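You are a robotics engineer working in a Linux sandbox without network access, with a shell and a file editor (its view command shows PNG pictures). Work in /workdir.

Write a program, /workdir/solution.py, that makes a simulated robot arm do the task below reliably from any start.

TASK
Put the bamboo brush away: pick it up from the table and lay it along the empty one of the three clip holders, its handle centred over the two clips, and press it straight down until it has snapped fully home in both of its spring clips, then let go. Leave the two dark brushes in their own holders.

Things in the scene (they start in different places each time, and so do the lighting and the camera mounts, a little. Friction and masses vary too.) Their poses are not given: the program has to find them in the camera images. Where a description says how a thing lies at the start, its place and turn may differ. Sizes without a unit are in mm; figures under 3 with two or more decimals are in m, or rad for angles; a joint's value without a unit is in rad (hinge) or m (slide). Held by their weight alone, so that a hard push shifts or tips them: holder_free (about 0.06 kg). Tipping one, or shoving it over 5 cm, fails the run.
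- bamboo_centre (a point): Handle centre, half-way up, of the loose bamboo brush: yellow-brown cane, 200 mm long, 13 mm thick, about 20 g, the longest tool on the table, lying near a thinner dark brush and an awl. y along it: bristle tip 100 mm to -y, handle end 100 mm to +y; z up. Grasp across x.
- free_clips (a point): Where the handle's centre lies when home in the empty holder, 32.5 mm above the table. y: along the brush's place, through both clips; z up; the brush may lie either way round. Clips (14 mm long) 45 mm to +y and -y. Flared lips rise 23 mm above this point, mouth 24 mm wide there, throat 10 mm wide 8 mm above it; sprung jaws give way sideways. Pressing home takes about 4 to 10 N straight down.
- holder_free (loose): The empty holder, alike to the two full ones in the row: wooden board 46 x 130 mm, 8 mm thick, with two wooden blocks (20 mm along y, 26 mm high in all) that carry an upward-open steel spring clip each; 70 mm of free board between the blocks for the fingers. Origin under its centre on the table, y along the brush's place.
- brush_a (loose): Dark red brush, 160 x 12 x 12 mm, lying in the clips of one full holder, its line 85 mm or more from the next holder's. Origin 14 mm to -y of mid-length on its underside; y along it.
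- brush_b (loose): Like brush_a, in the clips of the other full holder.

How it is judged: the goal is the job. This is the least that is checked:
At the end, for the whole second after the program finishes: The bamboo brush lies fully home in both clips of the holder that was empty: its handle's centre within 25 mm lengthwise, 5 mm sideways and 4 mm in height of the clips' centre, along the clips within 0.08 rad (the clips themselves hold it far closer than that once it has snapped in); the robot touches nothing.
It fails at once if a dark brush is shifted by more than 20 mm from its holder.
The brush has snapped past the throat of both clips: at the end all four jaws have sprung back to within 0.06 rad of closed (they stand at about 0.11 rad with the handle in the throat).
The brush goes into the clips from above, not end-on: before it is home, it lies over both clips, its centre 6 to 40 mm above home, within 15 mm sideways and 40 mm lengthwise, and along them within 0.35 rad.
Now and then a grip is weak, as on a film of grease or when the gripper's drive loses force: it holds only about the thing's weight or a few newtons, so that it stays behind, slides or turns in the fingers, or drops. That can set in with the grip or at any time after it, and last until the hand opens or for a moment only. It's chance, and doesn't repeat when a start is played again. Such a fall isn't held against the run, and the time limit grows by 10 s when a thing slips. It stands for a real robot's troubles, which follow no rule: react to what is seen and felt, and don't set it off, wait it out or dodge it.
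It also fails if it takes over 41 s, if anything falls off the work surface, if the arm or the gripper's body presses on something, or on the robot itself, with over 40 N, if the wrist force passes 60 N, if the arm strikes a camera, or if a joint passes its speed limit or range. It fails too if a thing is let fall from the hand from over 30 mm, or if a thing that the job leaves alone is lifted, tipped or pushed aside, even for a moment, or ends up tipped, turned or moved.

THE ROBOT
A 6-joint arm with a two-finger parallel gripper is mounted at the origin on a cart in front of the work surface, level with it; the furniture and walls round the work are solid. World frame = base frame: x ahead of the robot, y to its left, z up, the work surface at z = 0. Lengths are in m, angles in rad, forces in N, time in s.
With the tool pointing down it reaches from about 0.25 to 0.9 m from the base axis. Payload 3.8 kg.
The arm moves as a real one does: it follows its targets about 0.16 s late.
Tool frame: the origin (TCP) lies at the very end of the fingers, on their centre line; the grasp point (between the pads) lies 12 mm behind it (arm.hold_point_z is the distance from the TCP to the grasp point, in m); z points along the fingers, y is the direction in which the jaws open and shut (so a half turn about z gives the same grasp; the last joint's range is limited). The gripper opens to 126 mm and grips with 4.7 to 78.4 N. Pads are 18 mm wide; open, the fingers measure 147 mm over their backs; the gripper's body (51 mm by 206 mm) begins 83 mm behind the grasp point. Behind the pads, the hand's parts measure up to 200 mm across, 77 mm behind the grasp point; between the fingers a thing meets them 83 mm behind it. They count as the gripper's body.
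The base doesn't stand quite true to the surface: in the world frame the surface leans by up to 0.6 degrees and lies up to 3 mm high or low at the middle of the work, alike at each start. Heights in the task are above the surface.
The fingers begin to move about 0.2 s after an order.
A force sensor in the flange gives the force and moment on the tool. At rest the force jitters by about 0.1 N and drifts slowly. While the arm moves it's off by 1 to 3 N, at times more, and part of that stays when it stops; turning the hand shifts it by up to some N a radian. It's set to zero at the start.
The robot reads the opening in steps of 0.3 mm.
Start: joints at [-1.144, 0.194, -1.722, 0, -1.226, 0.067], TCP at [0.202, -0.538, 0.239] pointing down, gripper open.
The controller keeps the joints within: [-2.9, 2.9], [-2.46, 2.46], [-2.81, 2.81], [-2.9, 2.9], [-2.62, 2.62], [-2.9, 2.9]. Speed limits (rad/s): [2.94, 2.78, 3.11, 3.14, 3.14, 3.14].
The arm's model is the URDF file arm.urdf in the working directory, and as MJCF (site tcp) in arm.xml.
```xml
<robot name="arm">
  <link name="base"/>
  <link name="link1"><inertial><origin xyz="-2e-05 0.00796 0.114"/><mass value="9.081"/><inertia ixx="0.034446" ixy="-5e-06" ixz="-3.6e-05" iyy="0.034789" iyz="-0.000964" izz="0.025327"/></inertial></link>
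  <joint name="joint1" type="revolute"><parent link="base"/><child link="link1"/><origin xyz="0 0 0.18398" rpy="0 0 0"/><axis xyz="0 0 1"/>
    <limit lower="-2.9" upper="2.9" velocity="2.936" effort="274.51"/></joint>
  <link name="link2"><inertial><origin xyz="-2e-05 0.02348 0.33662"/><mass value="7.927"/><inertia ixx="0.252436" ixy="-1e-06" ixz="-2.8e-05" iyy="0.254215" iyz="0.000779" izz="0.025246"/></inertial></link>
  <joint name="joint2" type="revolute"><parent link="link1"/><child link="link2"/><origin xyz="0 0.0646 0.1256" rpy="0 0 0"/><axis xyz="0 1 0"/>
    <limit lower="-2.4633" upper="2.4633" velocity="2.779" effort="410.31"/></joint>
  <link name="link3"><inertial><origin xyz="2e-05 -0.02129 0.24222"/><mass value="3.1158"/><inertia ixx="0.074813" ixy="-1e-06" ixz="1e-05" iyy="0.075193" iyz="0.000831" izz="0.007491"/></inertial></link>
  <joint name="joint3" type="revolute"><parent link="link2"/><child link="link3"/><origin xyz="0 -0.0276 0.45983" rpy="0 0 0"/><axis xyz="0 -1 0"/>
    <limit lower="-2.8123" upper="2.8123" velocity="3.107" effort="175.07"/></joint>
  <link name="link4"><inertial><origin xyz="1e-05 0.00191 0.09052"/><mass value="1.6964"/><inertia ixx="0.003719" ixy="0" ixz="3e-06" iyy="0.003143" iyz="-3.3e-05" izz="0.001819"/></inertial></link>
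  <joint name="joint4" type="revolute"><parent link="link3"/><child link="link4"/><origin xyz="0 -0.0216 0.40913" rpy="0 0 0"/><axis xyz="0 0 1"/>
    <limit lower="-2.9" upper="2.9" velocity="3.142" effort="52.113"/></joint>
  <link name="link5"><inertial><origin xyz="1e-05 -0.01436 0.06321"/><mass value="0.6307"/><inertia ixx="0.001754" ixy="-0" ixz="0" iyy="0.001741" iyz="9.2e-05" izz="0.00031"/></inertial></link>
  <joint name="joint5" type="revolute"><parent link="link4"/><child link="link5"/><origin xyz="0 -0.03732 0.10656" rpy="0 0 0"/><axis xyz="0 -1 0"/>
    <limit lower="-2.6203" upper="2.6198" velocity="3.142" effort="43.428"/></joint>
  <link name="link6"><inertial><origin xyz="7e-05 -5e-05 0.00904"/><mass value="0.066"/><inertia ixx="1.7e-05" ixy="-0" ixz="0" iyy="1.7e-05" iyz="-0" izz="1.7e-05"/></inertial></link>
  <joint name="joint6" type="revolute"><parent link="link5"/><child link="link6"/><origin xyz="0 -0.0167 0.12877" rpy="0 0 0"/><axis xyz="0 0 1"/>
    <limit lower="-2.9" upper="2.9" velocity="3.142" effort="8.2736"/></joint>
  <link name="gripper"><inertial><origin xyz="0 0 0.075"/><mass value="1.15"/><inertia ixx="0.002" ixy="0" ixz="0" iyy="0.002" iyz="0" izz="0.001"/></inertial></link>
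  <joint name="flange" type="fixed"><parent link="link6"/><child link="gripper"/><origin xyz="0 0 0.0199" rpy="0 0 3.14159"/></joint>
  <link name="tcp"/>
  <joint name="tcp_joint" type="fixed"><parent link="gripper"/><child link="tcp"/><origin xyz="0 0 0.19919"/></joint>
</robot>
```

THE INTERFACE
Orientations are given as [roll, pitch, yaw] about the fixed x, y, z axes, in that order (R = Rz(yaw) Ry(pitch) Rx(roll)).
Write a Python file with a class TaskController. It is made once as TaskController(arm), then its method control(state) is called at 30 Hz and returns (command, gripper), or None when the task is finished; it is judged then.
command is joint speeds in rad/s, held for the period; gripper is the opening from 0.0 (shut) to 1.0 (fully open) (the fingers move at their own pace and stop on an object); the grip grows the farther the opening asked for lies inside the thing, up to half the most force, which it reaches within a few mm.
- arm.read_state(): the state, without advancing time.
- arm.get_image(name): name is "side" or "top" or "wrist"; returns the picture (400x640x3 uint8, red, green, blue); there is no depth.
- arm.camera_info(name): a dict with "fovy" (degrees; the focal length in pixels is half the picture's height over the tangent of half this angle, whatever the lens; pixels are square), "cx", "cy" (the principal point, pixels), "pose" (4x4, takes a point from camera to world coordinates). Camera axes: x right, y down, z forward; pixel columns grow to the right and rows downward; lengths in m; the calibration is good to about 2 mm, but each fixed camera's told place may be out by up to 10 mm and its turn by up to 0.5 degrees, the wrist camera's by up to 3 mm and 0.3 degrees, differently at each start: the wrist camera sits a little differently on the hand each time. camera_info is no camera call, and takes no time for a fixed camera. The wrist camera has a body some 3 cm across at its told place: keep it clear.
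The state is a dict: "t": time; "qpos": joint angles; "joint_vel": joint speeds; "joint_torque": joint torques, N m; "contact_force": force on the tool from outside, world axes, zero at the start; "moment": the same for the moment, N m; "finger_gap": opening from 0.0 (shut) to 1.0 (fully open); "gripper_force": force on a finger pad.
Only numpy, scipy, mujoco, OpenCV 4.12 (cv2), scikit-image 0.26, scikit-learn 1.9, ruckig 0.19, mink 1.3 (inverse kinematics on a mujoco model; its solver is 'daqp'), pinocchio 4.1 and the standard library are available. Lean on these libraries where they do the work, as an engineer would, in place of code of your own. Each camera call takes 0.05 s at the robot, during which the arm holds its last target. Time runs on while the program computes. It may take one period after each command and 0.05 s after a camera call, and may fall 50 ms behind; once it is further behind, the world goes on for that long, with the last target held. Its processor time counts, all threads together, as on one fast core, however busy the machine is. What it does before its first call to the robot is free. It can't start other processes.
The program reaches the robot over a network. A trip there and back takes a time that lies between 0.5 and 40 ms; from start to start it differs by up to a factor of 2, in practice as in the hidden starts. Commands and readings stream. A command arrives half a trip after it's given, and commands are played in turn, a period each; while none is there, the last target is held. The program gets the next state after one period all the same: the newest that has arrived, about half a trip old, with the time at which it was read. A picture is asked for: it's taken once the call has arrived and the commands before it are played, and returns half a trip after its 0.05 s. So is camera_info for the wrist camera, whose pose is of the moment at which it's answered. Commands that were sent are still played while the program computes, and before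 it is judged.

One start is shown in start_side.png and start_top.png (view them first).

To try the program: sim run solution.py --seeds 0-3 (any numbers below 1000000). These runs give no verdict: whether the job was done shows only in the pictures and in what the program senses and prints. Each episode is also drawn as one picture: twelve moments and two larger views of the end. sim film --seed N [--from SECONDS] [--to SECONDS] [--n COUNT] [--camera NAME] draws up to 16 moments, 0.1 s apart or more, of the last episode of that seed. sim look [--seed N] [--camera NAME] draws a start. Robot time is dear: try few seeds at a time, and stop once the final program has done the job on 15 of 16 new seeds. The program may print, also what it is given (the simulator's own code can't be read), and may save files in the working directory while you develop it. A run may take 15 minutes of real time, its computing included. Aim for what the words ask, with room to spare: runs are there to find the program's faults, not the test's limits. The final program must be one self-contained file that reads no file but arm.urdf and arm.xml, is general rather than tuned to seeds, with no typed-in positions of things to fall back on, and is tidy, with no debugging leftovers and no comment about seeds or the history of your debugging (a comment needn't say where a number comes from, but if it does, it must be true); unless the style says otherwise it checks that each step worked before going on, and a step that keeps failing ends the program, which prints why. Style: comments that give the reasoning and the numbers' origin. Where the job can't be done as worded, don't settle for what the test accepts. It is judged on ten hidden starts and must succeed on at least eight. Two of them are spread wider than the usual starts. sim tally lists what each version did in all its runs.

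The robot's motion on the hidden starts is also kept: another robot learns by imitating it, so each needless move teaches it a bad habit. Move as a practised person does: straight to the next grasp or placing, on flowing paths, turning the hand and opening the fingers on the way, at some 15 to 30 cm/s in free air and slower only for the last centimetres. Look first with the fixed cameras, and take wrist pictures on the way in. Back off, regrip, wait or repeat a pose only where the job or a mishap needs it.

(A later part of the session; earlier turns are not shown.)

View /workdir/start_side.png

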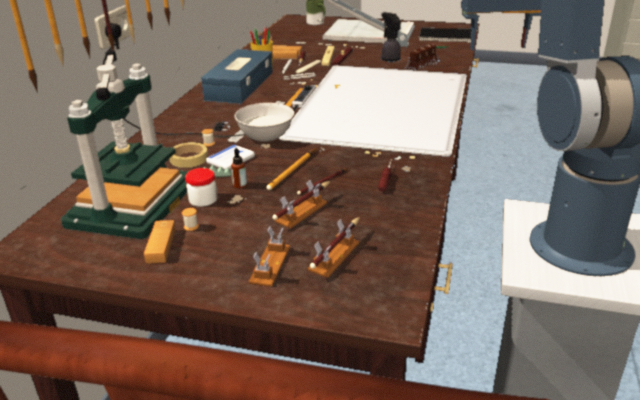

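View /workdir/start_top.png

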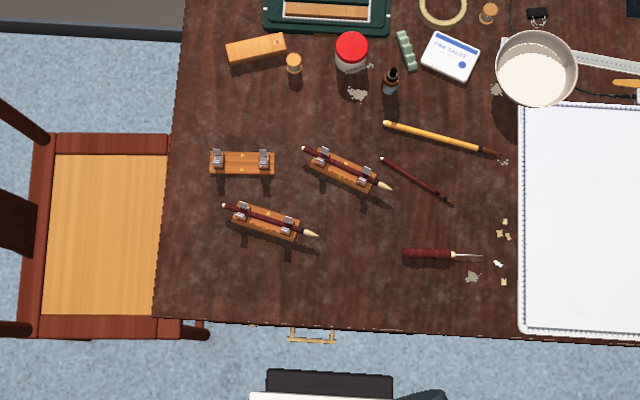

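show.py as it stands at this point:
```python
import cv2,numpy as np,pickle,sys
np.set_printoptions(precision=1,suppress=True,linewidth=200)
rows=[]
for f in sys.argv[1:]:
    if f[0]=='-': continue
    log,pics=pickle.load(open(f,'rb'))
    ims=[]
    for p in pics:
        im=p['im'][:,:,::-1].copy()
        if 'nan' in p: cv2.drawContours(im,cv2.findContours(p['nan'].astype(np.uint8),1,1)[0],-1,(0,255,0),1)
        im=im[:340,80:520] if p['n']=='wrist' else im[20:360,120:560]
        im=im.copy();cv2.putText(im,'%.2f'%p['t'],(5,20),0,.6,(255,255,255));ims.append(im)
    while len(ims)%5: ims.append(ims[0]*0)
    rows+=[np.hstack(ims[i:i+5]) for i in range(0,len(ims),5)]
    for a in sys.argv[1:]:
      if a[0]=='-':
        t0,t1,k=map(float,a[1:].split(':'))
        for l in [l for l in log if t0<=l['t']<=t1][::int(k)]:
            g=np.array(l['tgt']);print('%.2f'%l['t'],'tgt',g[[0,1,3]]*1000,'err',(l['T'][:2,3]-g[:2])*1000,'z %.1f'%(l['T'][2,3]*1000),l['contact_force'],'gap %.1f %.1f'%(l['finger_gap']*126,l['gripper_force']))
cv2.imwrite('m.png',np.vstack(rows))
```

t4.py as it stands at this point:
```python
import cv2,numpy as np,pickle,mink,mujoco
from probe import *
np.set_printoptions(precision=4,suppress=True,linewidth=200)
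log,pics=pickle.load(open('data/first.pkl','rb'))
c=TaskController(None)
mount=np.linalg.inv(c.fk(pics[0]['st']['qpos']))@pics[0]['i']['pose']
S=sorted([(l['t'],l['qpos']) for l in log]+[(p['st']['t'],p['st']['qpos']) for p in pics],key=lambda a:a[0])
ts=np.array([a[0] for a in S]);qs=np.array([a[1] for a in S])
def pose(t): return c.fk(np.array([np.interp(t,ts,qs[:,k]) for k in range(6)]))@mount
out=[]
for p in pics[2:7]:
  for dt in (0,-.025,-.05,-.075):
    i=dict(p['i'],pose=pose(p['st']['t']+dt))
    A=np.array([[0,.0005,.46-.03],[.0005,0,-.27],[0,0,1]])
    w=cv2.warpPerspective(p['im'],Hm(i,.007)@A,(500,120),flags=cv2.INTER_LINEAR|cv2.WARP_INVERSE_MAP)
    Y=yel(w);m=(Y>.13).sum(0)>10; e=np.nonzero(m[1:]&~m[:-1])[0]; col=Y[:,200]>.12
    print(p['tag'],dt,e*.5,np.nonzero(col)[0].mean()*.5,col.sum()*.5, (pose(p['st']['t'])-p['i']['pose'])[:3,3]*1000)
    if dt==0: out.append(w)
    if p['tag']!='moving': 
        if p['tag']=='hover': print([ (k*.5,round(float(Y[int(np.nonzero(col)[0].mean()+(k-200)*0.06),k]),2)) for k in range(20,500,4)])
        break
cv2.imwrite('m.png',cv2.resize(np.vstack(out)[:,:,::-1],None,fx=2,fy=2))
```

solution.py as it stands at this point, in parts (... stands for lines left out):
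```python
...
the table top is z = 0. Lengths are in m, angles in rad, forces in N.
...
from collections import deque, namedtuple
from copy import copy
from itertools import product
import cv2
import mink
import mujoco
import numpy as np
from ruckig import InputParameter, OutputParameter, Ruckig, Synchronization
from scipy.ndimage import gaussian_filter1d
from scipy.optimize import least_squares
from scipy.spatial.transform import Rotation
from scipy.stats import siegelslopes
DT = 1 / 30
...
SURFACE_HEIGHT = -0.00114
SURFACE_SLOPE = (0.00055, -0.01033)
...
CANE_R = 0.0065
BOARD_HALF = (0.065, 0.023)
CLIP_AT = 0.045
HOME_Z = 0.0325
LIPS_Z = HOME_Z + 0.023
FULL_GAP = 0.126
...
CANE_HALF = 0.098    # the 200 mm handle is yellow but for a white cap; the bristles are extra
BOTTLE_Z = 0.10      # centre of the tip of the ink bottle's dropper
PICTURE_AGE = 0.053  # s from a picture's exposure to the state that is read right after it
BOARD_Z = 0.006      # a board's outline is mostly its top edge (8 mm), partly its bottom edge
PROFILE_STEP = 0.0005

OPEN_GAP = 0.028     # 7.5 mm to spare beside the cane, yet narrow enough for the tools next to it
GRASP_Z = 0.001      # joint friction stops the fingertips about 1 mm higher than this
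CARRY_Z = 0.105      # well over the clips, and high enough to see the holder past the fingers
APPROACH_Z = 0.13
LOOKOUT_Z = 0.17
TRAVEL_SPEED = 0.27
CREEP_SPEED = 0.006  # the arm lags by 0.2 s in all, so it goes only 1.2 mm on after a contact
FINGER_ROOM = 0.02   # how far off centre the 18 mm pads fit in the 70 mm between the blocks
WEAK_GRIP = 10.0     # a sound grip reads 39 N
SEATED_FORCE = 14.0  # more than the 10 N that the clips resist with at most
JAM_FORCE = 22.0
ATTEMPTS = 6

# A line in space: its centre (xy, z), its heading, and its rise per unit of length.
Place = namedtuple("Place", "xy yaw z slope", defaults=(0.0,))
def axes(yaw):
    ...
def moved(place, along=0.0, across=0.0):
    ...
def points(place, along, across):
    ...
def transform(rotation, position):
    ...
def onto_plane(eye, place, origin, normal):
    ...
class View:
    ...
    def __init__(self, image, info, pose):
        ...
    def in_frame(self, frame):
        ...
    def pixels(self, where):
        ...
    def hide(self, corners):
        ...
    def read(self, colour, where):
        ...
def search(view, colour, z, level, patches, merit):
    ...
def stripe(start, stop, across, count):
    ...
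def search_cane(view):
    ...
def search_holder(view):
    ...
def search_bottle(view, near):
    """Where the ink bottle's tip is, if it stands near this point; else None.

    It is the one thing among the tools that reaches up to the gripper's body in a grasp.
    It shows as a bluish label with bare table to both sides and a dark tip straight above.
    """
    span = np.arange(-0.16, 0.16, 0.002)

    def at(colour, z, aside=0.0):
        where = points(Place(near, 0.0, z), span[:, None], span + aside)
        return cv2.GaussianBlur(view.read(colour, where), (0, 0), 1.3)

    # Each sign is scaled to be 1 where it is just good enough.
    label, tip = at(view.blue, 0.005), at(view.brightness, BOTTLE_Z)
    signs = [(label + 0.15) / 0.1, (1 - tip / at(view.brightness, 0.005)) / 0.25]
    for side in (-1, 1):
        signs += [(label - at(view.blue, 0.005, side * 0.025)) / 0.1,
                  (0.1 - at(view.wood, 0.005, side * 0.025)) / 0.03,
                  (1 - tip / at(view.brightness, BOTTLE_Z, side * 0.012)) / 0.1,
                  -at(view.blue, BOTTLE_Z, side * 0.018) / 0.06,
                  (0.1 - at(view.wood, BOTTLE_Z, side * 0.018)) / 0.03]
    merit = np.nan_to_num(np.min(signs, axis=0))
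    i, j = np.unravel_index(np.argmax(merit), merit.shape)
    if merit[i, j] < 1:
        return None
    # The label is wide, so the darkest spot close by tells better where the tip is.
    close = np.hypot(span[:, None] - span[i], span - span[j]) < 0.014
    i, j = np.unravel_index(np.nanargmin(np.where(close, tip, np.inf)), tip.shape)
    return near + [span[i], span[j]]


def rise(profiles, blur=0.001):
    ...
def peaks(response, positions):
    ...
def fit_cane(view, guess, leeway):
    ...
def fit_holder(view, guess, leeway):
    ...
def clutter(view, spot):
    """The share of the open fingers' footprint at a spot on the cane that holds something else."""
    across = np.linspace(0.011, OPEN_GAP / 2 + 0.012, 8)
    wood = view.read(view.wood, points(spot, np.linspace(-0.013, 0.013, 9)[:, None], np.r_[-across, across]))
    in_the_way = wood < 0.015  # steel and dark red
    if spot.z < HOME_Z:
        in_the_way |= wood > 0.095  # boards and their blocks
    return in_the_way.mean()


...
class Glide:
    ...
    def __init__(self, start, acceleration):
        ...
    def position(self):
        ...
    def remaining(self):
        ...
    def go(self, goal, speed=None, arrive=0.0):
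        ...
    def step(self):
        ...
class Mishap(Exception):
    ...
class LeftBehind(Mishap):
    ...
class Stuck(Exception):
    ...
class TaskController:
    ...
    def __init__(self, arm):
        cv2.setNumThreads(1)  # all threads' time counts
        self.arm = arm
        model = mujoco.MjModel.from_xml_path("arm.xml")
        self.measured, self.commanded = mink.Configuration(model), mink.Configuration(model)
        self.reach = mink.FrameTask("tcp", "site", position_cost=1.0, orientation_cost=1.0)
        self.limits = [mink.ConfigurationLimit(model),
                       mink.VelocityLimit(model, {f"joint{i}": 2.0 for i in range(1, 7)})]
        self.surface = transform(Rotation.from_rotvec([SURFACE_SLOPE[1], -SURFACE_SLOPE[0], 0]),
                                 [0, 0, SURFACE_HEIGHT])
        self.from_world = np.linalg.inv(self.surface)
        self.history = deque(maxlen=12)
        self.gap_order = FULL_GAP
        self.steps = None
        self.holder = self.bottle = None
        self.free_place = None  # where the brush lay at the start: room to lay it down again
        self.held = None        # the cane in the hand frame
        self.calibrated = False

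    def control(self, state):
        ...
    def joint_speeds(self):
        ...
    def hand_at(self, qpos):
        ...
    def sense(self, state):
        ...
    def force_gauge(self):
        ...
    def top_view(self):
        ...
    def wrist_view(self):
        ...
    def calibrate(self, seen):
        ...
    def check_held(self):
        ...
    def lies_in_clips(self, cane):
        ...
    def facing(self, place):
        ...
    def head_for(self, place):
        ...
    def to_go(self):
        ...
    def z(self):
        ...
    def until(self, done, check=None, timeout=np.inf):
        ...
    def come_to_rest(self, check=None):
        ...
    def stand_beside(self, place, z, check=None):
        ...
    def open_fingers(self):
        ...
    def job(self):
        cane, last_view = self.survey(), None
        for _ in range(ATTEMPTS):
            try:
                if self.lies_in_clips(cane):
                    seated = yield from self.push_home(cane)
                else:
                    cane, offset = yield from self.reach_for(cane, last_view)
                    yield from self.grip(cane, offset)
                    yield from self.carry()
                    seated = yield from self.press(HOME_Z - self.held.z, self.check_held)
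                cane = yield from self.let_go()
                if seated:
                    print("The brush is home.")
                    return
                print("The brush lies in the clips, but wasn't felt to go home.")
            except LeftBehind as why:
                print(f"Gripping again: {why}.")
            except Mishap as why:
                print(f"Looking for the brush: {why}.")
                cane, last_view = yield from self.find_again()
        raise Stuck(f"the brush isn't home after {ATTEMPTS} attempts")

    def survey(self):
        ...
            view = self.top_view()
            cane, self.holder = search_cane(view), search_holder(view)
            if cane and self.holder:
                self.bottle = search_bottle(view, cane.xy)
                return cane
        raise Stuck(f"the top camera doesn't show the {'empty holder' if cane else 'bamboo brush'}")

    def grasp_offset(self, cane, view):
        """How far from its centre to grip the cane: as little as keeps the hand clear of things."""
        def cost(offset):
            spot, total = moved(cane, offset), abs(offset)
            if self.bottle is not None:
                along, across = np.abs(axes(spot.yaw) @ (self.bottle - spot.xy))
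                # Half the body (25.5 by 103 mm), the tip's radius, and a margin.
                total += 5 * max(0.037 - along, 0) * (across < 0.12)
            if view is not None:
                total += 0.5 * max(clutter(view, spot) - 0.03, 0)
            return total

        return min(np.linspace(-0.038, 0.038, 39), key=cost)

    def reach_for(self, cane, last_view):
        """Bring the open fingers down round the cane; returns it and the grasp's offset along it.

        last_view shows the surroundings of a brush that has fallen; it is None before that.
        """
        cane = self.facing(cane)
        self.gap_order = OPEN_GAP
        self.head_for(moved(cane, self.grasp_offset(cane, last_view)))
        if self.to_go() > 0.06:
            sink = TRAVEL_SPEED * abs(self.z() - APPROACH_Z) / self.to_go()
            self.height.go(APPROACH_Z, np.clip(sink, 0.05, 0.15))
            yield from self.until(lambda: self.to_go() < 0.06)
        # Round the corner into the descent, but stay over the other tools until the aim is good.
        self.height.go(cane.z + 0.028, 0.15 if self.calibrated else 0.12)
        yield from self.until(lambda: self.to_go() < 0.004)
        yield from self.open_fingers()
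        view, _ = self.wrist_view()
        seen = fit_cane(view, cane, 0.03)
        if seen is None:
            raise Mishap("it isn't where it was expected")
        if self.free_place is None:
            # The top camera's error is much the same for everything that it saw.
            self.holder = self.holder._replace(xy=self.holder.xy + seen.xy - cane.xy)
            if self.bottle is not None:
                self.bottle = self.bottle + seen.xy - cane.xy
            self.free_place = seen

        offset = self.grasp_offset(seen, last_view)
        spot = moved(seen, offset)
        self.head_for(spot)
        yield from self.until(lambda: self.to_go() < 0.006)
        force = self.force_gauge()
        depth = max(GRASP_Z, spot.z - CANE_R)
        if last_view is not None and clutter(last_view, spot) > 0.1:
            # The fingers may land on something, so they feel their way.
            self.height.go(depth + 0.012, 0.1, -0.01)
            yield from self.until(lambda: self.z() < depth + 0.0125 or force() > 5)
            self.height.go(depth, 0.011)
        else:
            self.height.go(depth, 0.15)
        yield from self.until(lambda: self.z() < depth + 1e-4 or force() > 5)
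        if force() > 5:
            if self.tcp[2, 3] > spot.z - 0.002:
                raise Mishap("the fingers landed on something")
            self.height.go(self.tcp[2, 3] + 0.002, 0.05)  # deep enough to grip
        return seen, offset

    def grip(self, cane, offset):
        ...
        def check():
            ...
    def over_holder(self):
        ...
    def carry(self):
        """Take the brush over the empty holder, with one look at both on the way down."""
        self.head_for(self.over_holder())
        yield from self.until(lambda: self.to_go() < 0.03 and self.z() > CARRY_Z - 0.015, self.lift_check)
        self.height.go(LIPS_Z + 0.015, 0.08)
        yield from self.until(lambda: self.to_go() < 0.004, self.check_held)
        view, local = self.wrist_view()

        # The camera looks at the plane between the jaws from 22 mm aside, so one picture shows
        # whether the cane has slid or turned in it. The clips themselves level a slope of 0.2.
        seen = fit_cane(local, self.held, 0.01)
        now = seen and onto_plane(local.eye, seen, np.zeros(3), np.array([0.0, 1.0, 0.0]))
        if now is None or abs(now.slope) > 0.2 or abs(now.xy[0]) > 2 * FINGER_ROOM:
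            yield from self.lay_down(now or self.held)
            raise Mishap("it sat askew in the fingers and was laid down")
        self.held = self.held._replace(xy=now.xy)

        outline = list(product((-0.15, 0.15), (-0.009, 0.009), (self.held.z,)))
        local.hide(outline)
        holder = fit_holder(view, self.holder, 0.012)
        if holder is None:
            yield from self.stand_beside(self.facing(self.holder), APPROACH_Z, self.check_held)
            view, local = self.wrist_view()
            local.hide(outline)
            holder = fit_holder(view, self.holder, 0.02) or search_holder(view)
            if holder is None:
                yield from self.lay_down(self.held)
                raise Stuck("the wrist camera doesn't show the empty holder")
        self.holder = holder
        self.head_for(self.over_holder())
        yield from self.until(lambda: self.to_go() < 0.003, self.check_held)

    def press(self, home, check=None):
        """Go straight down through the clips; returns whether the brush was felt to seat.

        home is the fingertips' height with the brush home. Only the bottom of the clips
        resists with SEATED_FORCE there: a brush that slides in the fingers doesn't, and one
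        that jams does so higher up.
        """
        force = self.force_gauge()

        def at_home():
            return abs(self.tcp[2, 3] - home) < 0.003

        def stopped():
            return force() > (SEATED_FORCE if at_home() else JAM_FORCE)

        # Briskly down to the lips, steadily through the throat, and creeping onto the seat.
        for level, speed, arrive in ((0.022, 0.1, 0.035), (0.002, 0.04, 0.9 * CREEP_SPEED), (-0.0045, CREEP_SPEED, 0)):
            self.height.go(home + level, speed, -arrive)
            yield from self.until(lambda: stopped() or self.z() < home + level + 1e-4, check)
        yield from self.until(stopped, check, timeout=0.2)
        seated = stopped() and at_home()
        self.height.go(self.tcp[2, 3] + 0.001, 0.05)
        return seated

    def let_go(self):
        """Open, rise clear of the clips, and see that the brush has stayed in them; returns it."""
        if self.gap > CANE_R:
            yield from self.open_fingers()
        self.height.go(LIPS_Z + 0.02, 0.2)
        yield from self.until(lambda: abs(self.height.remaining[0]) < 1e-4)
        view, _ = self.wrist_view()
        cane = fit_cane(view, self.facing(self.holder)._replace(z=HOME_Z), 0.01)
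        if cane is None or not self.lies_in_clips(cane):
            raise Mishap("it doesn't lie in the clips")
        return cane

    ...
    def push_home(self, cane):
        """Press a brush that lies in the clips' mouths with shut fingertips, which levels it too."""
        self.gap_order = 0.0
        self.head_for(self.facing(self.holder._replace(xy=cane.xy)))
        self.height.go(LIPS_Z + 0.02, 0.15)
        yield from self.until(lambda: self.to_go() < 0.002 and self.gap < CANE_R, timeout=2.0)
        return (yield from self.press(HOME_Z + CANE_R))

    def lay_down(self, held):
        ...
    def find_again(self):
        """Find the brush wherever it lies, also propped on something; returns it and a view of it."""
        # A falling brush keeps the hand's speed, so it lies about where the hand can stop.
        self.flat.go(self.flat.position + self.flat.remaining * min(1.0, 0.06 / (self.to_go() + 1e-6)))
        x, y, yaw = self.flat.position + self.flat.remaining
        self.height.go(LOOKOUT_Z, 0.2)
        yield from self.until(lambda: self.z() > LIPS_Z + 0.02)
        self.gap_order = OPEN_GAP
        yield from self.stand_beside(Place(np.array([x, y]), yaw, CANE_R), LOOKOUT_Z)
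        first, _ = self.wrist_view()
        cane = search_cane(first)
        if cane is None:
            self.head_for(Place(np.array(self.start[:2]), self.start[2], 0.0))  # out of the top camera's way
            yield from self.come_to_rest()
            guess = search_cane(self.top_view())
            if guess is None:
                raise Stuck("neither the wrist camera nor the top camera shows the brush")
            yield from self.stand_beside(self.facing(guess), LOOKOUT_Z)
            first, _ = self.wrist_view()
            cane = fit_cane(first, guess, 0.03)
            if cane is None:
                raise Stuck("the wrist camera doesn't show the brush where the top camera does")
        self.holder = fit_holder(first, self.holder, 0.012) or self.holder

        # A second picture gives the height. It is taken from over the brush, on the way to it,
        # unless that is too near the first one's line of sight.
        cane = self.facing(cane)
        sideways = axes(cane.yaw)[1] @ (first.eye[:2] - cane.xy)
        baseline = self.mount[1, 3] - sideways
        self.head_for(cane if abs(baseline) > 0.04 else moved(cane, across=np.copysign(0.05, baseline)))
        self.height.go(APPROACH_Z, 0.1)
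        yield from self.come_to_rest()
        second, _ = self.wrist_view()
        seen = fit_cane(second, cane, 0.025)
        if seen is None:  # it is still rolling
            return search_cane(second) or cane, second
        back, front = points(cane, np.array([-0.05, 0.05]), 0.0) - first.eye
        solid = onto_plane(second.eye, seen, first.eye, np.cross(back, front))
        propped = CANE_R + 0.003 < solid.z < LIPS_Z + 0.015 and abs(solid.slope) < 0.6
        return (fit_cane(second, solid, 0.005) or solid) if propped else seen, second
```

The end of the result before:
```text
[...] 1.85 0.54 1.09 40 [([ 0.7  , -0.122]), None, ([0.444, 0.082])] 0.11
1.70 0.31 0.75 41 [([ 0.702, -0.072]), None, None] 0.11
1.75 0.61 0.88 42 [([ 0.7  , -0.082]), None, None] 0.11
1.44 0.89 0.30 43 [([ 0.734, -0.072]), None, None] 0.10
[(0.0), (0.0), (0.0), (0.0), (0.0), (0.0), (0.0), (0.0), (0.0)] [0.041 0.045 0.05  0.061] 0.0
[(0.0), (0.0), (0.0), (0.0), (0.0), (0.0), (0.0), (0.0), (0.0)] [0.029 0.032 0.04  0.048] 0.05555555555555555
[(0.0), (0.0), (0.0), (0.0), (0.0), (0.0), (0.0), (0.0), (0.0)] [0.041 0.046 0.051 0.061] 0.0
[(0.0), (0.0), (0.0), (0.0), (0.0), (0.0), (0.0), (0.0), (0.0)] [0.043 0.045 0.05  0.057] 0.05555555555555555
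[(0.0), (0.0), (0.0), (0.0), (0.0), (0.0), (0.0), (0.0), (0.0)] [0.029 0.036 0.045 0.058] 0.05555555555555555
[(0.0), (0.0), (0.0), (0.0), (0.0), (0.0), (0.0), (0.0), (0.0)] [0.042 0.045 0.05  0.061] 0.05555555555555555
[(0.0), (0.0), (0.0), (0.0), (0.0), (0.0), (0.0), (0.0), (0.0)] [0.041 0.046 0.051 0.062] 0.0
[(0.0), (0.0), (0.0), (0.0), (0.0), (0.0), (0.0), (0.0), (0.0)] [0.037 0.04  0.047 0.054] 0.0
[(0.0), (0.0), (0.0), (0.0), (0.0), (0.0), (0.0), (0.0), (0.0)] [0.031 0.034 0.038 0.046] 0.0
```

```bash
cd /workdir; python - <<'E'
s=open('solution.py').read()
def R(a,b):
    global s
    assert s.count(a)==1,(a,s.count(a));s=s.replace(a,b)
R("    # Each sign is scaled to be 1 where it is just good enough.\n","    # The weakest sign counts. So scaled, the bottle rated 1.38 or more in each of 40 top\n    # pictures, and nothing else over 1.1.\n")
R("merit[i, j] < 1:","merit[i, j] < 1.2:")
R("np.linspace(0.011, OPEN_GAP","np.linspace(0.01, OPEN_GAP")
R("CREEP_SPEED = 0.006  # the arm lags by 0.2 s in all, so it goes only 1.2 mm on after a contact","CREEP_SPEED = 0.005  # the arm lags by 0.2 s in all, so it is sent only 1 mm on after a contact")
R("cane, last_view = self.survey(), None","cane = self.survey()")
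R("self.reach_for(cane, last_view)","self.reach_for(cane)")
R("cane, last_view = yield from self.find_again()","cane = yield from self.find_again()")
R("def grasp_offset(self, cane, view):","def grasp_offset(self, cane):")
R('''            if view is not None:
                total += 0.5 * max(clutter(view, spot) - 0.03, 0)''','''            if self.overview is not None:
                total += 0.5 * max(clutter(self.overview, spot) - 0.03, 0)''')
R('''    def reach_for(self, cane, last_view):
        """Bring the open fingers down round the cane; returns it and the grasp's offset along it.

        last_view shows the surroundings of a brush that has fallen; it is None before that.
        """
''','''    def reach_for(self, cane):
        """Bring the open fingers down round the cane; returns it and the grasp's offset along it."""
''')
R("self.grasp_offset(cane, last_view)","self.grasp_offset(cane)")
R('''
        offset = self.grasp_offset(seen, last_view)''','''        if self.tcp[2, 3] > cane.z + 0.05:  # from lower down, the fingers hide their own footprint
            self.overview = view

        offset = self.grasp_offset(seen)''')
R("if last_view is not None and clutter(last_view, spot) > 0.1:","if clutter(self.overview, spot) > 0.1:")
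R("        self.held = None ","        self.overview = None    # the last wrist picture that shows what lies round the brush\n        self.held = None ")
R("; returns it and a view of it.",".")
R("        seen = fit_cane(second, cane, 0.025)\n","        self.overview = second\n        seen = fit_cane(second, cane, 0.025)\n")
R("or cane, second","or cane")
R("else seen, second","else seen")
open('solution.py','w').write(s)
E
sed -i "s/if n=='find_again': print(t,_f(r\[0\]))/if n=='find_again': print(t,_f(r))/" wrap.txt
cat > drop.txt <<'E'
def _inj(s,r):
    if s.phase=='carry' and s.count['carry']==1:
        if not hasattr(s,'d0'): s.d0=s.to_go()*(0.15+0.7*((s.holder.xy[0]*1e4)%1));s.n=0
        if s.to_go()<s.d0+.05 and s.n<3:
            s.n+=1;return r[0],0.2
    return r
TaskController.inject=_inj
E
cat solution.py wrap.txt drop.txt > dev.py; sim run dev.py --seeds 4-7 | tee out.txt; python show.py $(grep -o 'data/r_.*pkl' out.txt)
```

```text
seed 4: ran (14.98 s, 0.06 s of it while the program computed)
  peaks (forces smoothed over 0.04 s; joint_speed as a share of its limit): {'wrist_N': 25.62, 'joint_speed': 0.28}
  printed:
    3.6 reach_for (591.3 -60.4 z6.5 yaw -1.338 sl -0.000) off 0.000 bottle None
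    Looking for the brush: the brush fell out of the fingers.
    8.1 find_again (377.2 146.1 z6.5 yaw -1.648 sl -0.000)
    9.3 reach_for (376.7 145.8 z6.5 yaw -1.648 sl -0.000) off 0.000 bottle None
    11.0 carry (354.4 227.4 z6.0 yaw 1.456 sl 0.000) -> (350.7 227.5 z6.0 yaw 1.475 sl 0.000) held (1.7 0.0 z3.9 yaw 0.000 sl -0.000)
    12.8 press True dz -0.1
    13.7 let_go (351.3 228.7 z32.5 yaw -1.661 sl -0.000) holder (351.5 228.8 z6.0 yaw 1.478 sl 0.000)
    The brush is home.
    data/r_219019324.pkl
seed 5: ran (16.54 s)
  peaks (forces smoothed over 0.04 s; joint_speed as a share of its limit): {'wrist_N': 49.55, 'joint_speed': 0.26}
  printed:
    3.4 reach_for (614.3 -139.5 z6.5 yaw -1.296 sl -0.000) off 0.000 bottle [ 0.756 -0.077]
    Looking for the brush: the brush fell out of the fingers.
    7.3 find_again (560.1 -65.2 z11.7 yaw -1.401 sl -0.005)
    8.4 reach_for (560.1 -65.2 z11.7 yaw -1.400 sl -0.005) off 0.000 bottle [ 0.756 -0.077]
    10.3 carry (580.7 113.3 z6.0 yaw 1.521 sl 0.000) -> (581.1 112.8 z6.0 yaw 1.516 sl 0.000) held (-0.6 0.0 z5.7 yaw 0.000 sl -0.005)
    11.5 press False dz 5.0
    12.4 let_go (581.9 112.8 z32.5 yaw -1.627 sl -0.000) holder (581.8 113.4 z6.0 yaw 1.514 sl 0.000)
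    The brush lies in the clips, but wasn't felt to go home.
    14.6 press True dz -0.3
    15.2 let_go (581.5 112.8 z32.5 yaw -1.623 sl -0.000) holder (581.6 113.5 z6.0 yaw 1.515 sl 0.000)
    The brush is home.
    data/r_219021667.pkl
seed 6: stopped at 11.46 s: the force at the wrist passed 60 N (11.46 s)
  peaks (forces smoothed over 0.04 s; joint_speed as a share of its limit): {'wrist_N': 60.26, 'joint_speed': 0.23}
  printed:
    3.7 reach_for (626.1 -26.4 z6.5 yaw -1.670 sl -0.000) off 0.000 bottle [ 0.756 -0.074]
    Looking for the brush: the brush fell out of the fingers.
    7.6 find_again (610.2 3.4 z12.2 yaw -1.680 sl -0.003)
    8.7 reach_for (610.1 3.3 z12.2 yaw -1.680 sl -0.003) off 0.000 bottle [ 0.756 -0.074]
    10.1 carry (545.9 44.4 z6.0 yaw 1.542 sl 0.000) -> (545.6 43.5 z6.0 yaw 1.542 sl 0.000) held (-1.2 0.0 z5.8 yaw 0.000 sl -0.003)
    11.3 press False dz 5.5
seed 7: ran (14.56 s)
  peaks (forces smoothed over 0.04 s; joint_speed as a share of its limit): {'wrist_N': 20.17, 'joint_speed': 0.23}
  printed:
    3.6 reach_for (566.4 -26.0 z6.5 yaw -1.562 sl -0.000) off 0.000 bottle None
    Looking for the brush: the brush fell out of the fingers.
    7.2 find_again (553.0 -22.3 z6.5 yaw -1.584 sl -0.000)
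    8.4 reach_for (553.0 -22.3 z6.5 yaw -1.583 sl -0.000) off 0.000 bottle None
    10.2 carry (710.6 30.9 z6.0 yaw 1.488 sl 0.000) -> (710.5 29.7 z6.0 yaw 1.506 sl 0.000) held (0.7 0.0 z4.8 yaw 0.000 sl -0.000)
    12.3 press True dz -0.1
    13.3 let_go (711.0 30.1 z32.5 yaw -1.636 sl -0.000) holder (710.9 29.8 z6.0 yaw 1.503 sl 0.000)
    The brush is home.
    data/r_219020545.pkl
seed 4 drawn, picture: /workdir/pics/film_17_4.png
seed 5 drawn, picture: /workdir/pics/film_17_5.png
seed 6 drawn, picture: /workdir/pics/film_17_6.png
seed 7 drawn, picture: /workdir/pics/film_17_7.png
4 run
```

```bash
cd /workdir; python - <<'E'
s=open('solution.py').read()
def R(a,b):
    global s
    assert s.count(a)==1,(a,s.count(a));s=s.replace(a,b)
R("FINGER_ROOM =","HEIGHT_DOUBT = 0.007  # heights from two wrist pictures were up to 6 mm out\nFINGER_ROOM =")
R("depth = max(GRASP_Z, spot.z - CANE_R)","depth = max(GRASP_Z, spot.z - CANE_R - HEIGHT_DOUBT)")
R("self.height.go(depth + 0.012, 0.1, -0.01)","self.height.go(spot.z + 0.012, 0.1, -0.009)")
R("self.z() < depth + 0.0125 or","self.z() < spot.z + 0.0125 or")
R("self.height.go(depth, 0.011)","self.height.go(depth, 0.01)")
R("propped = CANE_R + 0.003 <","propped = CANE_R + HEIGHT_DOUBT <")
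R("seated = yield from self.press(HOME_Z - self.held.z, self.check_held)","seated = yield from self.press_held()")
R("self.held = self.held._replace(xy=now.xy)","self.held = self.held._replace(xy=now.xy, slope=now.slope)")
a=s.index("    def press(self");b=s.index("    def let_go")
s=s[:a]+'''    def press(self, home, earliest, check=None):
        """Go straight down through the clips; returns whether the brush was felt to seat.

        home is the fingertips' height with the brush home, earliest the highest at which it
        could meet the seat. Only the seat resists with SEATED_FORCE at home: a brush that
        slides in the fingers doesn't, and one that jams does so higher up.
        """
        force = self.force_gauge()

        def stopped():
            return force() > (SEATED_FORCE if self.tcp[2, 3] < earliest + 0.003 else JAM_FORCE)

        # Briskly down to the lips, steadily through the throat, and creeping onto the seat.
        # Joint friction takes some 3 mm of overtravel before the full force comes.
        stages = ((earliest + 0.018, 0.1, 0.035), (earliest, 0.04, 0.9 * CREEP_SPEED), (home - 0.0045, CREEP_SPEED, 0))
        for level, speed, arrive in stages:
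            if self.z() > level and not stopped():
                self.height.go(level, speed, -arrive)
                yield from self.until(lambda: stopped() or self.z() < level + 1e-4, check)
        yield from self.until(stopped, check, timeout=0.2)
        seated = stopped() and abs(self.tcp[2, 3] - home) < 0.003
        self.height.go(self.tcp[2, 3] + 0.001, 0.05)
        return seated

    def press_held(self):
        # A cane that has slid to the very tips, or that slopes, meets the seat early.
        earliest = HOME_Z - 0.002 + CLIP_AT * max(abs(self.held.slope) - 0.05, 0)
        return (yield from self.press(HOME_Z - self.held.z, earliest, self.check_held))

'''+s[b:]
R("self.press(HOME_Z + CANE_R))","self.press(HOME_Z + CANE_R, HOME_Z + CANE_R + 0.001))")
open('solution.py','w').write(s)
E
cat > drop.txt <<'E'
def _inj(s,r):
    if s.phase=='carry' and s.count['carry']==1:
        if not hasattr(s,'d0'): s.d0=s.to_go()*(0.0+0.4*((s.holder.xy[0]*1e4)%1));s.n=0
        if s.to_go()<s.d0+.05 and s.n<3:
            s.n+=1;return r[0],0.2
    return r
TaskController.inject=_inj
E
cat solution.py wrap.txt drop.txt > dev.py; sim run dev.py --seeds 6,21,33,15 | tee out.txt; python show.py $(grep -o 'data/r_.*pkl' out.txt)
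```

View /workdir/m.png

```text
seed 6: ran (14.75 s, 0.07 s of it while the program computed)
  peaks (forces smoothed over 0.04 s; joint_speed as a share of its limit): {'wrist_N': 24.51, 'joint_speed': 0.23}
  printed:
    3.7 reach_for (626.1 -26.4 z6.5 yaw -1.670 sl -0.000) off 0.000 bottle [ 0.756 -0.074]
    Looking for the brush: the brush fell out of the fingers.
    7.7 find_again (611.9 20.2 z6.5 yaw -1.710 sl -0.000)
    8.9 reach_for (611.9 20.2 z6.5 yaw -1.711 sl -0.000) off 0.000 bottle [ 0.756 -0.074]
    10.4 carry (543.9 44.7 z6.0 yaw 1.537 sl 0.000) -> (543.5 43.9 z6.0 yaw 1.537 sl 0.000) held (3.0 0.0 z4.8 yaw 0.000 sl -0.046)
    12.5 press True dz -0.1
    13.4 let_go (544.6 46.4 z32.5 yaw -1.605 sl -0.000) holder (544.1 44.4 z6.0 yaw 1.535 sl 0.000)
    The brush is home.
    data/r_219136518.pkl
seed 21: ran (18.87 s)
  peaks (forces smoothed over 0.04 s; joint_speed as a share of its limit): {'wrist_N': 19.84, 'joint_speed': 0.3}
  printed:
    3.3 reach_for (609.5 -208.1 z6.5 yaw -2.058 sl -0.000) off 0.000 bottle [ 0.757 -0.076]
    Gripping again: the grip lost its force.
    4.7 reach_for (608.4 -207.4 z6.5 yaw -2.059 sl -0.000) off 0.000 bottle [ 0.757 -0.076]
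    Looking for the brush: the brush fell out of the fingers.
    9.2 find_again (575.7 65.5 z22.7 yaw -2.041 sl 0.005)
    10.3 reach_for (575.7 65.5 z22.7 yaw -2.041 sl 0.005) off 0.000 bottle [ 0.757 -0.076]
    12.1 carry (629.4 215.5 z6.0 yaw 1.465 sl 0.000) -> (629.5 214.8 z6.0 yaw 1.464 sl 0.000) held (0.2 0.0 z12.7 yaw 0.000 sl -0.194)
    14.0 press False dz 16.0
    14.9 let_go (629.6 214.3 z32.5 yaw -1.676 sl -0.000) holder (629.4 215.2 z6.0 yaw 1.462 sl 0.000)
    The brush lies in the clips, but wasn't felt to go home.
    17.0 press True dz -0.3
    17.6 let_go (629.1 214.4 z32.5 yaw -1.670 sl -0.000) holder (629.2 215.3 z6.0 yaw 1.467 sl 0.000)
    The brush is home.
    data/r_219152136.pkl
seed 33: ran (24.43 s)
  peaks (forces smoothed over 0.04 s; joint_speed as a share of its limit): {'wrist_N': 22.18, 'joint_speed': 0.34}
  printed:
    3.3 reach_for (435.5 -37.9 z6.5 yaw -1.084 sl -0.000) off 0.000 bottle None
    Looking for the brush: the brush fell out of the fingers.
    8.0 find_again (565.4 190.7 z55.0 yaw -1.730 sl -0.424)
    9.0 reach_for (565.3 190.7 z55.0 yaw -1.729 sl -0.424) off 0.014 bottle None
    Looking for the brush: it sat askew in the fingers and was laid down.
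    16.2 find_again (439.7 -45.1 z6.5 yaw -1.083 sl -0.000)
    17.4 reach_for (439.7 -45.0 z6.5 yaw -1.084 sl -0.000) off 0.000 bottle None
    20.2 carry (577.2 238.9 z6.0 yaw 1.302 sl 0.000) -> (571.1 241.9 z6.0 yaw 1.490 sl 0.000) held (1.0 0.0 z4.4 yaw 0.000 sl 0.008)
    22.2 press True dz -0.1
    23.1 let_go (572.1 243.5 z32.5 yaw -1.649 sl -0.000) holder (571.9 241.8 z6.0 yaw 1.490 sl 0.000)
    The brush is home.
    data/r_219183993.pkl
seed 15: ran (18.32 s)
  peaks (forces smoothed over 0.04 s; joint_speed as a share of its limit): {'wrist_N': 21.02, 'joint_speed': 0.27}
  printed:
    3.2 reach_for (561.3 -133.5 z6.5 yaw -1.227 sl -0.000) off 0.000 bottle None
    Gripping again: the grip lost its force.
    4.9 reach_for (559.0 -134.1 z6.5 yaw -1.226 sl -0.000) off 0.000 bottle None
    Looking for the brush: the brush fell out of the fingers.
    9.2 find_again (563.7 79.5 z41.8 yaw -1.600 sl -0.220)
    10.2 reach_for (564.1 79.5 z41.8 yaw -1.598 sl -0.220) off 0.000 bottle None
    11.9 carry (576.2 215.1 z6.0 yaw 1.450 sl 0.000) -> (574.9 215.4 z6.0 yaw 1.434 sl 0.000) held (-3.0 0.0 z12.8 yaw 0.000 sl -0.055)
    13.4 press False dz 10.8
    14.4 let_go (576.3 212.0 z32.5 yaw -1.702 sl -0.000) holder (576.2 214.1 z6.0 yaw 1.437 sl 0.000)
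    The brush lies in the clips, but wasn't felt to go home.
    16.4 press True dz -0.3
    17.0 let_go (576.1 212.0 z32.5 yaw -1.698 sl -0.000) holder (575.9 214.1 z6.0 yaw 1.443 sl 0.000)
    The brush is home.
    data/r_219166920.pkl
seed 6 drawn, picture: /workdir/pics/film_21_6.png
seed 15 drawn, picture: /workdir/pics/film_21_15.png
seed 21 drawn, picture: /workdir/pics/film_21_21.png
seed 33 drawn, picture: /workdir/pics/film_21_33.png
4 run
```

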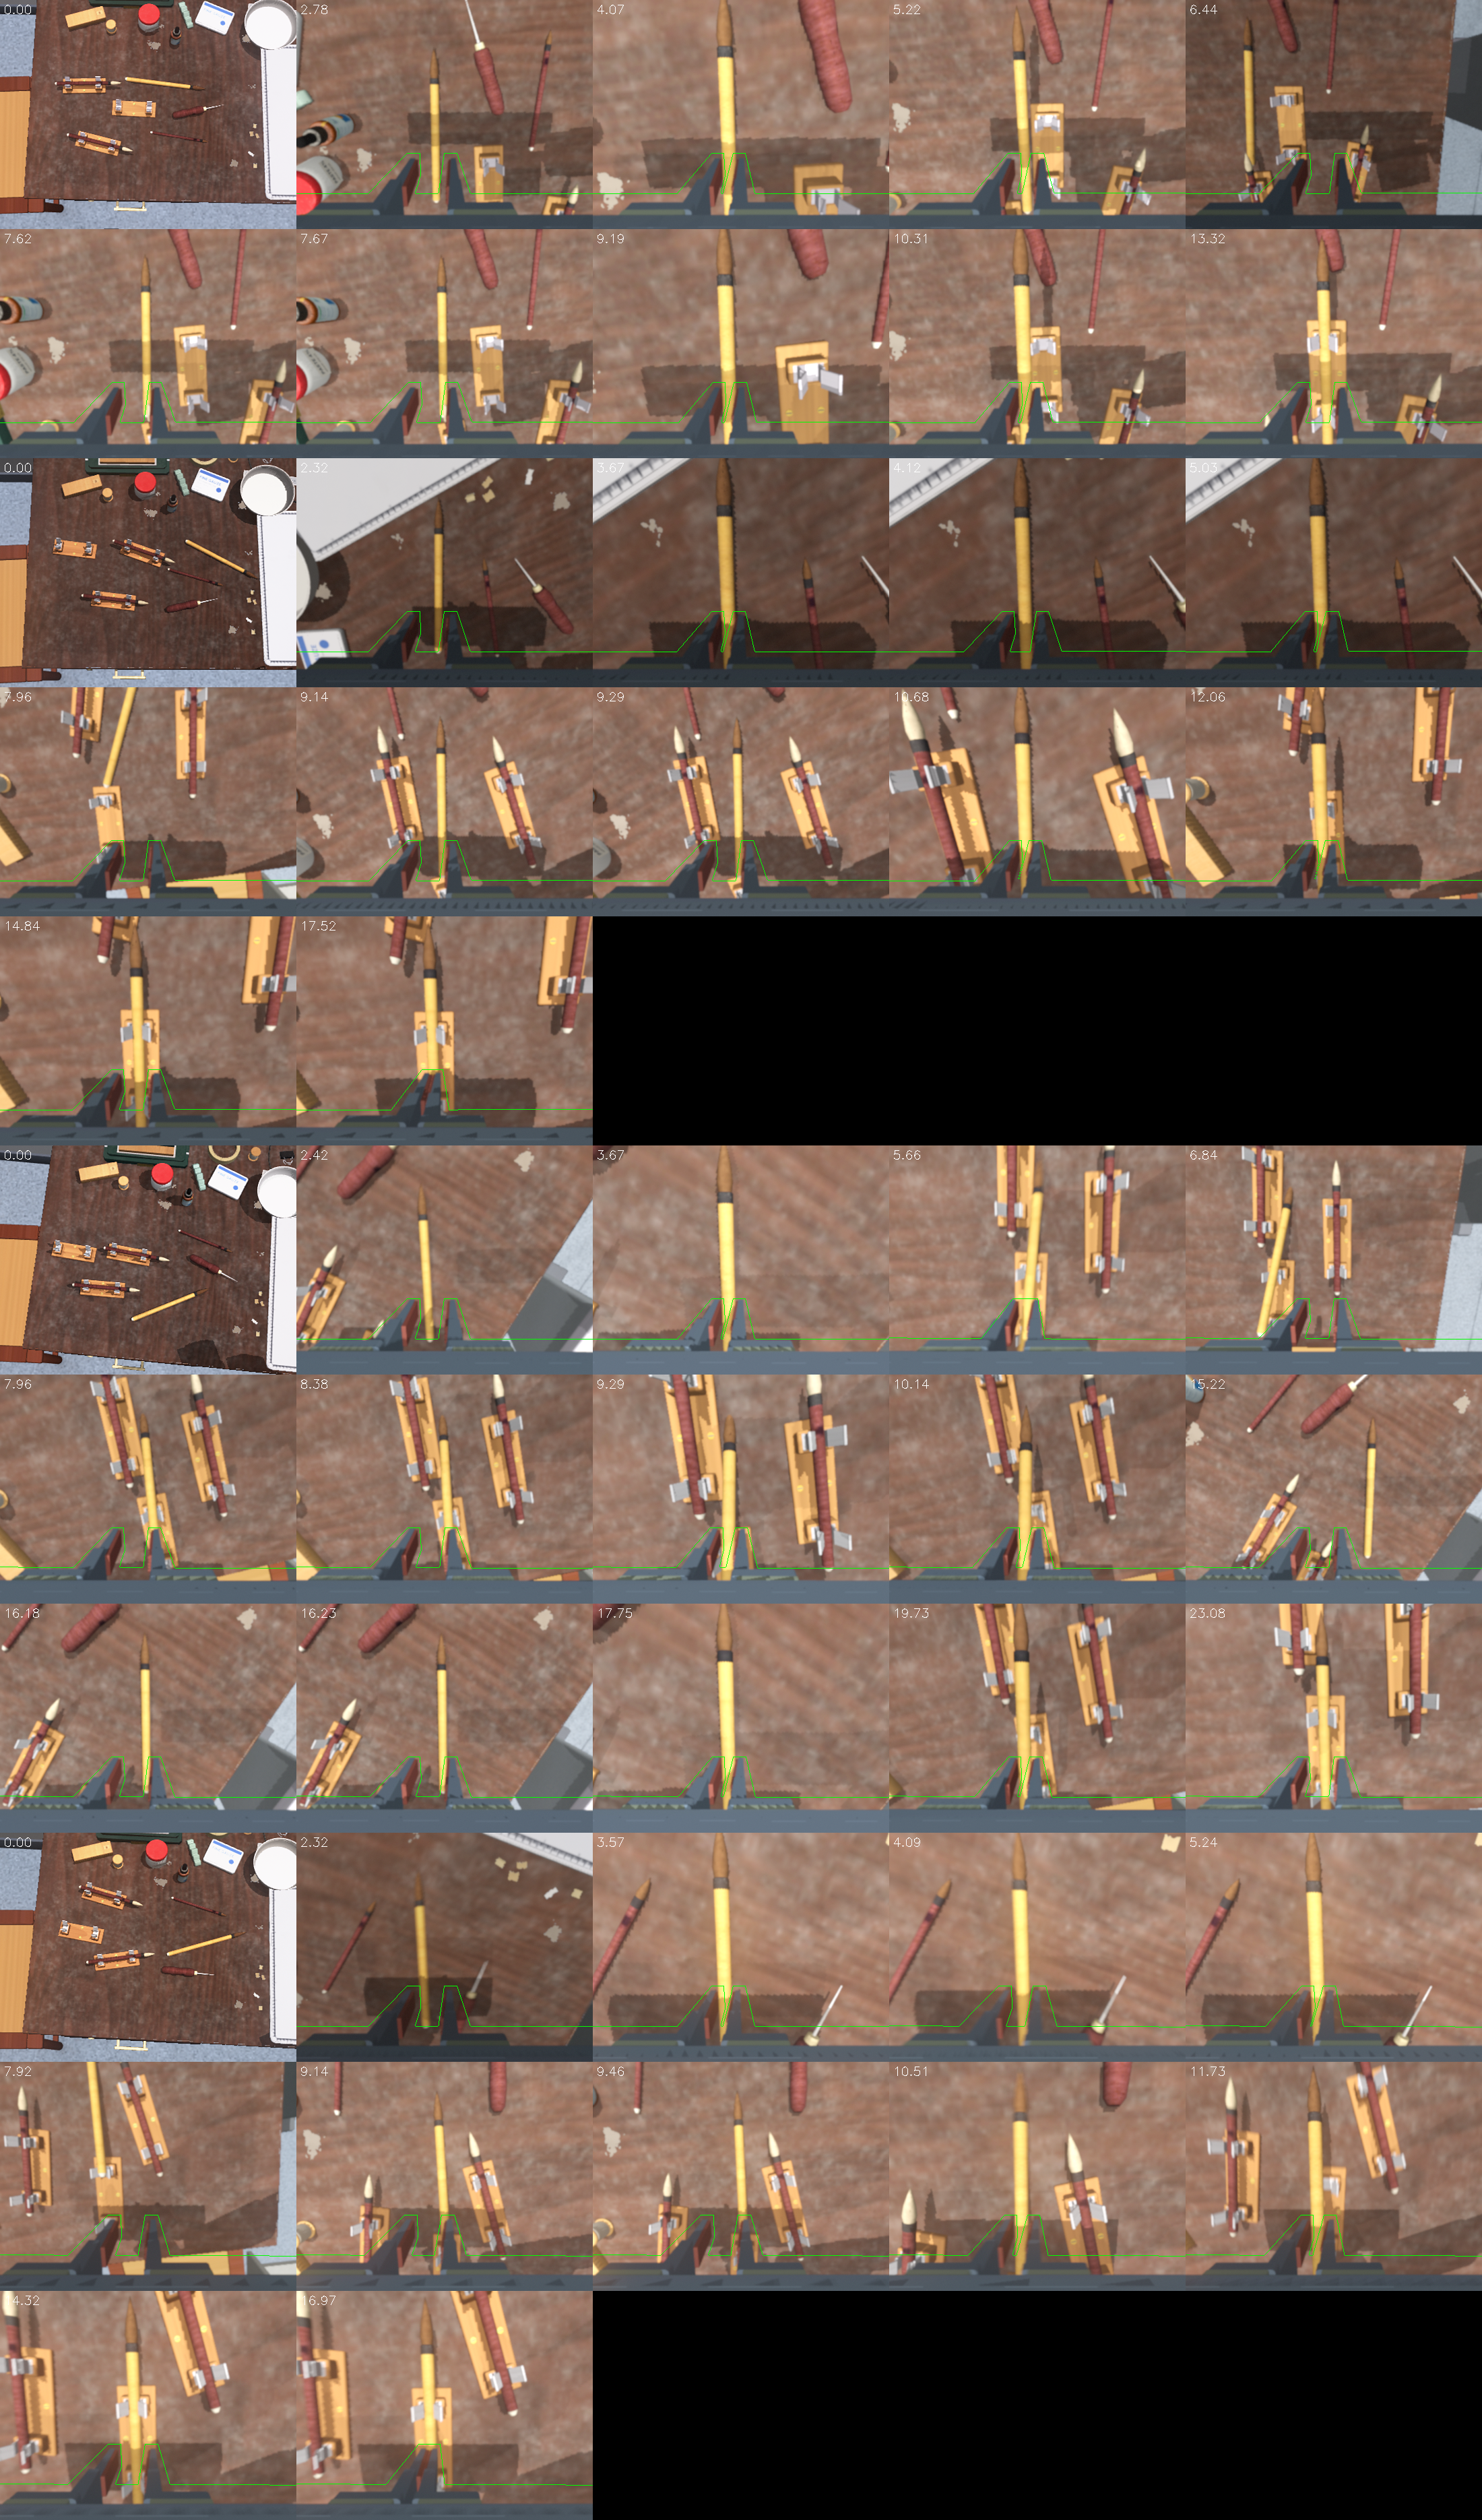

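```bash
cd /workdir; cat > t7.py <<'E'
import pickle,glob
from solution import *
np.set_printoptions(precision=3,suppress=True,linewidth=200)
log,pics=pickle.load(open('data/first.pkl','rb'))
# straightness of the hand's edge (row ~320) and of the paper edge
for name,im,r0,r1,c0,c1 in (('paper',pics[2]['im'],92,112,5,380),('hand',pics[6]['im'],310,332,440,520),('hand2',pics[0]['im'],312,325,215,500)):
    g=im.astype(float).sum(2)[r0:r1,c0:c1];d=np.abs(gaussian_filter1d(g,1,axis=0,order=1)).T
    k=d[:,1:-1].argmax(1)+1;a,b,c=(d[np.arange(len(k)),k+i] for i in(-1,0,1));y=k+.5*(c-a)/(2*b-a-c);x=np.arange(c0,c1)
    r=y-np.polyval(np.polyfit(x,y,1),x);print(name,np.array([np.median(q) for q in np.array_split(r,10)]))
i=pics[0]['i']
def view(p):
    v=View(p['im'],i,i['pose']);v.projection=p['P'];v.eye=p['eye'];v.wood[p['nan']]=np.nan;v.cane[p['nan']]=np.nan;return v
for f in sorted(glob.glob('data/r_219*')):
    log,P=pickle.load(open(f,'rb'));print(f)
    for k,p in enumerate(P):
        if p.get('phase')=='find_again' and P[k+1]['phase']=='find_again':
            g=[q for q in P[k:] if q['phase']=='grip'][0];l=min(log,key=lambda l:abs(l['t']-g['t']));T=l['T']
            ref=Place(T[:2,3],np.arctan2(T[1,0],T[0,0]),CANE_R)
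            for q in P[k:k+3]+[g]:
                v=view(q);c=fit_cane(v,ref,.025)
                print('  ',q['phase'],'eye',axes(ref.yaw)@(v.eye[:2]-ref.xy)*1e3,round(v.eye[2]*1e3),c and (axes(ref.yaw)@(c.xy-ref.xy)*1e3,round(c.yaw-ref.yaw,4)))
        if p.get('phase')=='carry':
            v=view(p);v.projection=p['Pl'];v.eye=p['eyel'];c=fit_cane(v,Place(np.zeros(2),0.,.0046),.01);print('   held',c and onto_plane(v.eye,c,np.zeros(3),np.array([0,1.,0])))
E
python t7.py | sed 's/np.float64//g;s/array//g'
```

```text
paper [ 0.133  0.094 -0.006  0.022  0.036 -0.203 -0.155 -0.093  0.03   0.139]
hand [ 0.221  0.085 -0.22  -0.083  0.05   0.11  -0.071 -0.105  0.115  0.04 ]
hand2 [-0.037  0.619  0.109  0.297  0.151  0.172  0.182  0.143  0.086  0.299]
data/r_219019324.pkl
   find_again eye [ 5.679 15.933] 350 (([3.74, 0.56]), (0.0019))
   find_again eye [ 86.289 -68.809] 311 (([ 1.034, -0.808]), (0.0024))
   reach_for eye [ 87.299 -46.08 ] 282 (([ 1.435, -1.237]), (0.0027))
   grip eye [ 84.47  -21.808] 182 (([ 1.163, -0.093]), (0.0019))
   held Place(xy=([0.001, 0.   ]), yaw=(0.0), z=(0.0031348444634691497), slope=(0.05186643746916616))
data/r_219020545.pkl
   find_again eye [33.656 36.817] 353 (([ 2.237, -0.759]), (-0.0005))
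   find_again eye [ 84.044 -22.06 ] 311 (([ 0.481, -0.902]), (-0.0002))
   reach_for eye [ 84.496 -21.982] 311 (([ 0.435, -0.922]), (0.0004))
   grip eye [ 83.801 -22.954] 182 (([ 0.813, -0.151]), (0.0017))
   held Place(xy=([0.001, 0.   ]), yaw=(0.0), z=(0.0053548702706237294), slope=(-0.014116922594386164))
data/r_219021667.pkl
   find_again eye [-55.083 -52.951] 351 (([ 2.917, -0.364]), (-0.0014))
   find_again eye [86.456 27.627] 311 (([ 0.242, -1.646]), (0.0001))
   reach_for eye [84.727 -1.879] 273 (([ 0.279, -1.09 ]), (0.0003))
   grip eye [ 83.86  -20.963] 186 (([-0.087, -0.173]), (0.0008))
   held Place(xy=([-0.001,  0.   ]), yaw=(0.0), z=(0.0043806433940797584), slope=(-0.04577334354728458))
data/r_219136518.pkl
   held Place(xy=([0.005, 0.   ]), yaw=(0.0), z=(0.01951733323622107), slope=(0.1093546249027989))
   find_again eye [  75.14  -153.011] 348 (([-0.082,  1.332]), (0.0025))
   find_again eye [ 81.502 -20.346] 312 (([ 0.712, -0.692]), (0.0018))
   reach_for eye [ 82.066 -20.278] 311 (([ 0.681, -0.663]), (0.0015))
   grip eye [ 84.083 -21.316] 182 (([ 0.8  , -0.094]), (0.0012))
   held Place(xy=([0.003, 0.   ]), yaw=(0.0), z=(0.009259643507857795), slope=(-0.045568420406446))
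data/r_219152136.pkl
   find_again eye [-32.337 -70.942] 352 (([4.083, 2.873]), (0.0016))
   find_again eye [ 87.016 -19.315] 310 (([1.543, 0.461]), (0.0006))
   reach_for eye [ 87.276 -19.136] 310 (([1.526, 0.472]), (0.0004))
   grip eye [ 84.002 -21.888] 190 (([ 1.441, -0.249]), (0.0018))
   held Place(xy=([0.001, 0.   ]), yaw=(3.6476836827788344e-17), z=(0.005010278088971948), slope=(-0.1051320861425015))
data/r_219166920.pkl
   find_again eye [-48.599 -88.567] 351 (([0.044, 8.766]), (-0.0625))
   find_again eye [ 80.94  -22.254] 310 (([0.539, 1.105]), (-0.0156))
   reach_for eye [ 81.309 -19.349] 310 (([0.531, 1.13 ]), (-0.0121))
   grip eye [ 83.954 -24.745] 209 (([0.59 , 3.151]), (-0.0185))
   held Place(xy=([0., 0.]), yaw=(0.0), z=(0.007098290704709159), slope=(-0.06447376142511943))
data/r_219183993.pkl
   held None
   find_again eye [ 79.667 -90.733] 347 (([-14.084,  12.673]), (-0.1118))
   find_again eye [ 66.614 -18.053] 311 (([-12.665,   2.366]), (-0.0251))
   reach_for eye [ 71.678 -16.303] 304 (([-12.767,   1.88 ]), (-0.0201))
   grip eye [ 84.25  -21.323] 216 (([-14.153,   3.824]), (-0.0351))
   held Place(xy=([-0.011,  0.   ]), yaw=(0.0), z=(0.009261477195938977), slope=(-0.30940275855929295))
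   find_again eye [94.322 44.549] 350 (([ 1.307, -1.508]), (0.0027))
   find_again eye [ 84.867 -20.083] 311 (([ 0.221, -1.301]), (0.004))
   reach_for eye [ 85.232 -20.28 ] 311 (([ 0.201, -1.271]), (0.0028))
   grip eye [ 83.999 -21.885] 182 (([-0.031,  0.016]), (0.0006))
   held Place(xy=([0.001, 0.   ]), yaw=(0.0), z=(0.00682544644691227), slope=(0.007789020424556021))
```

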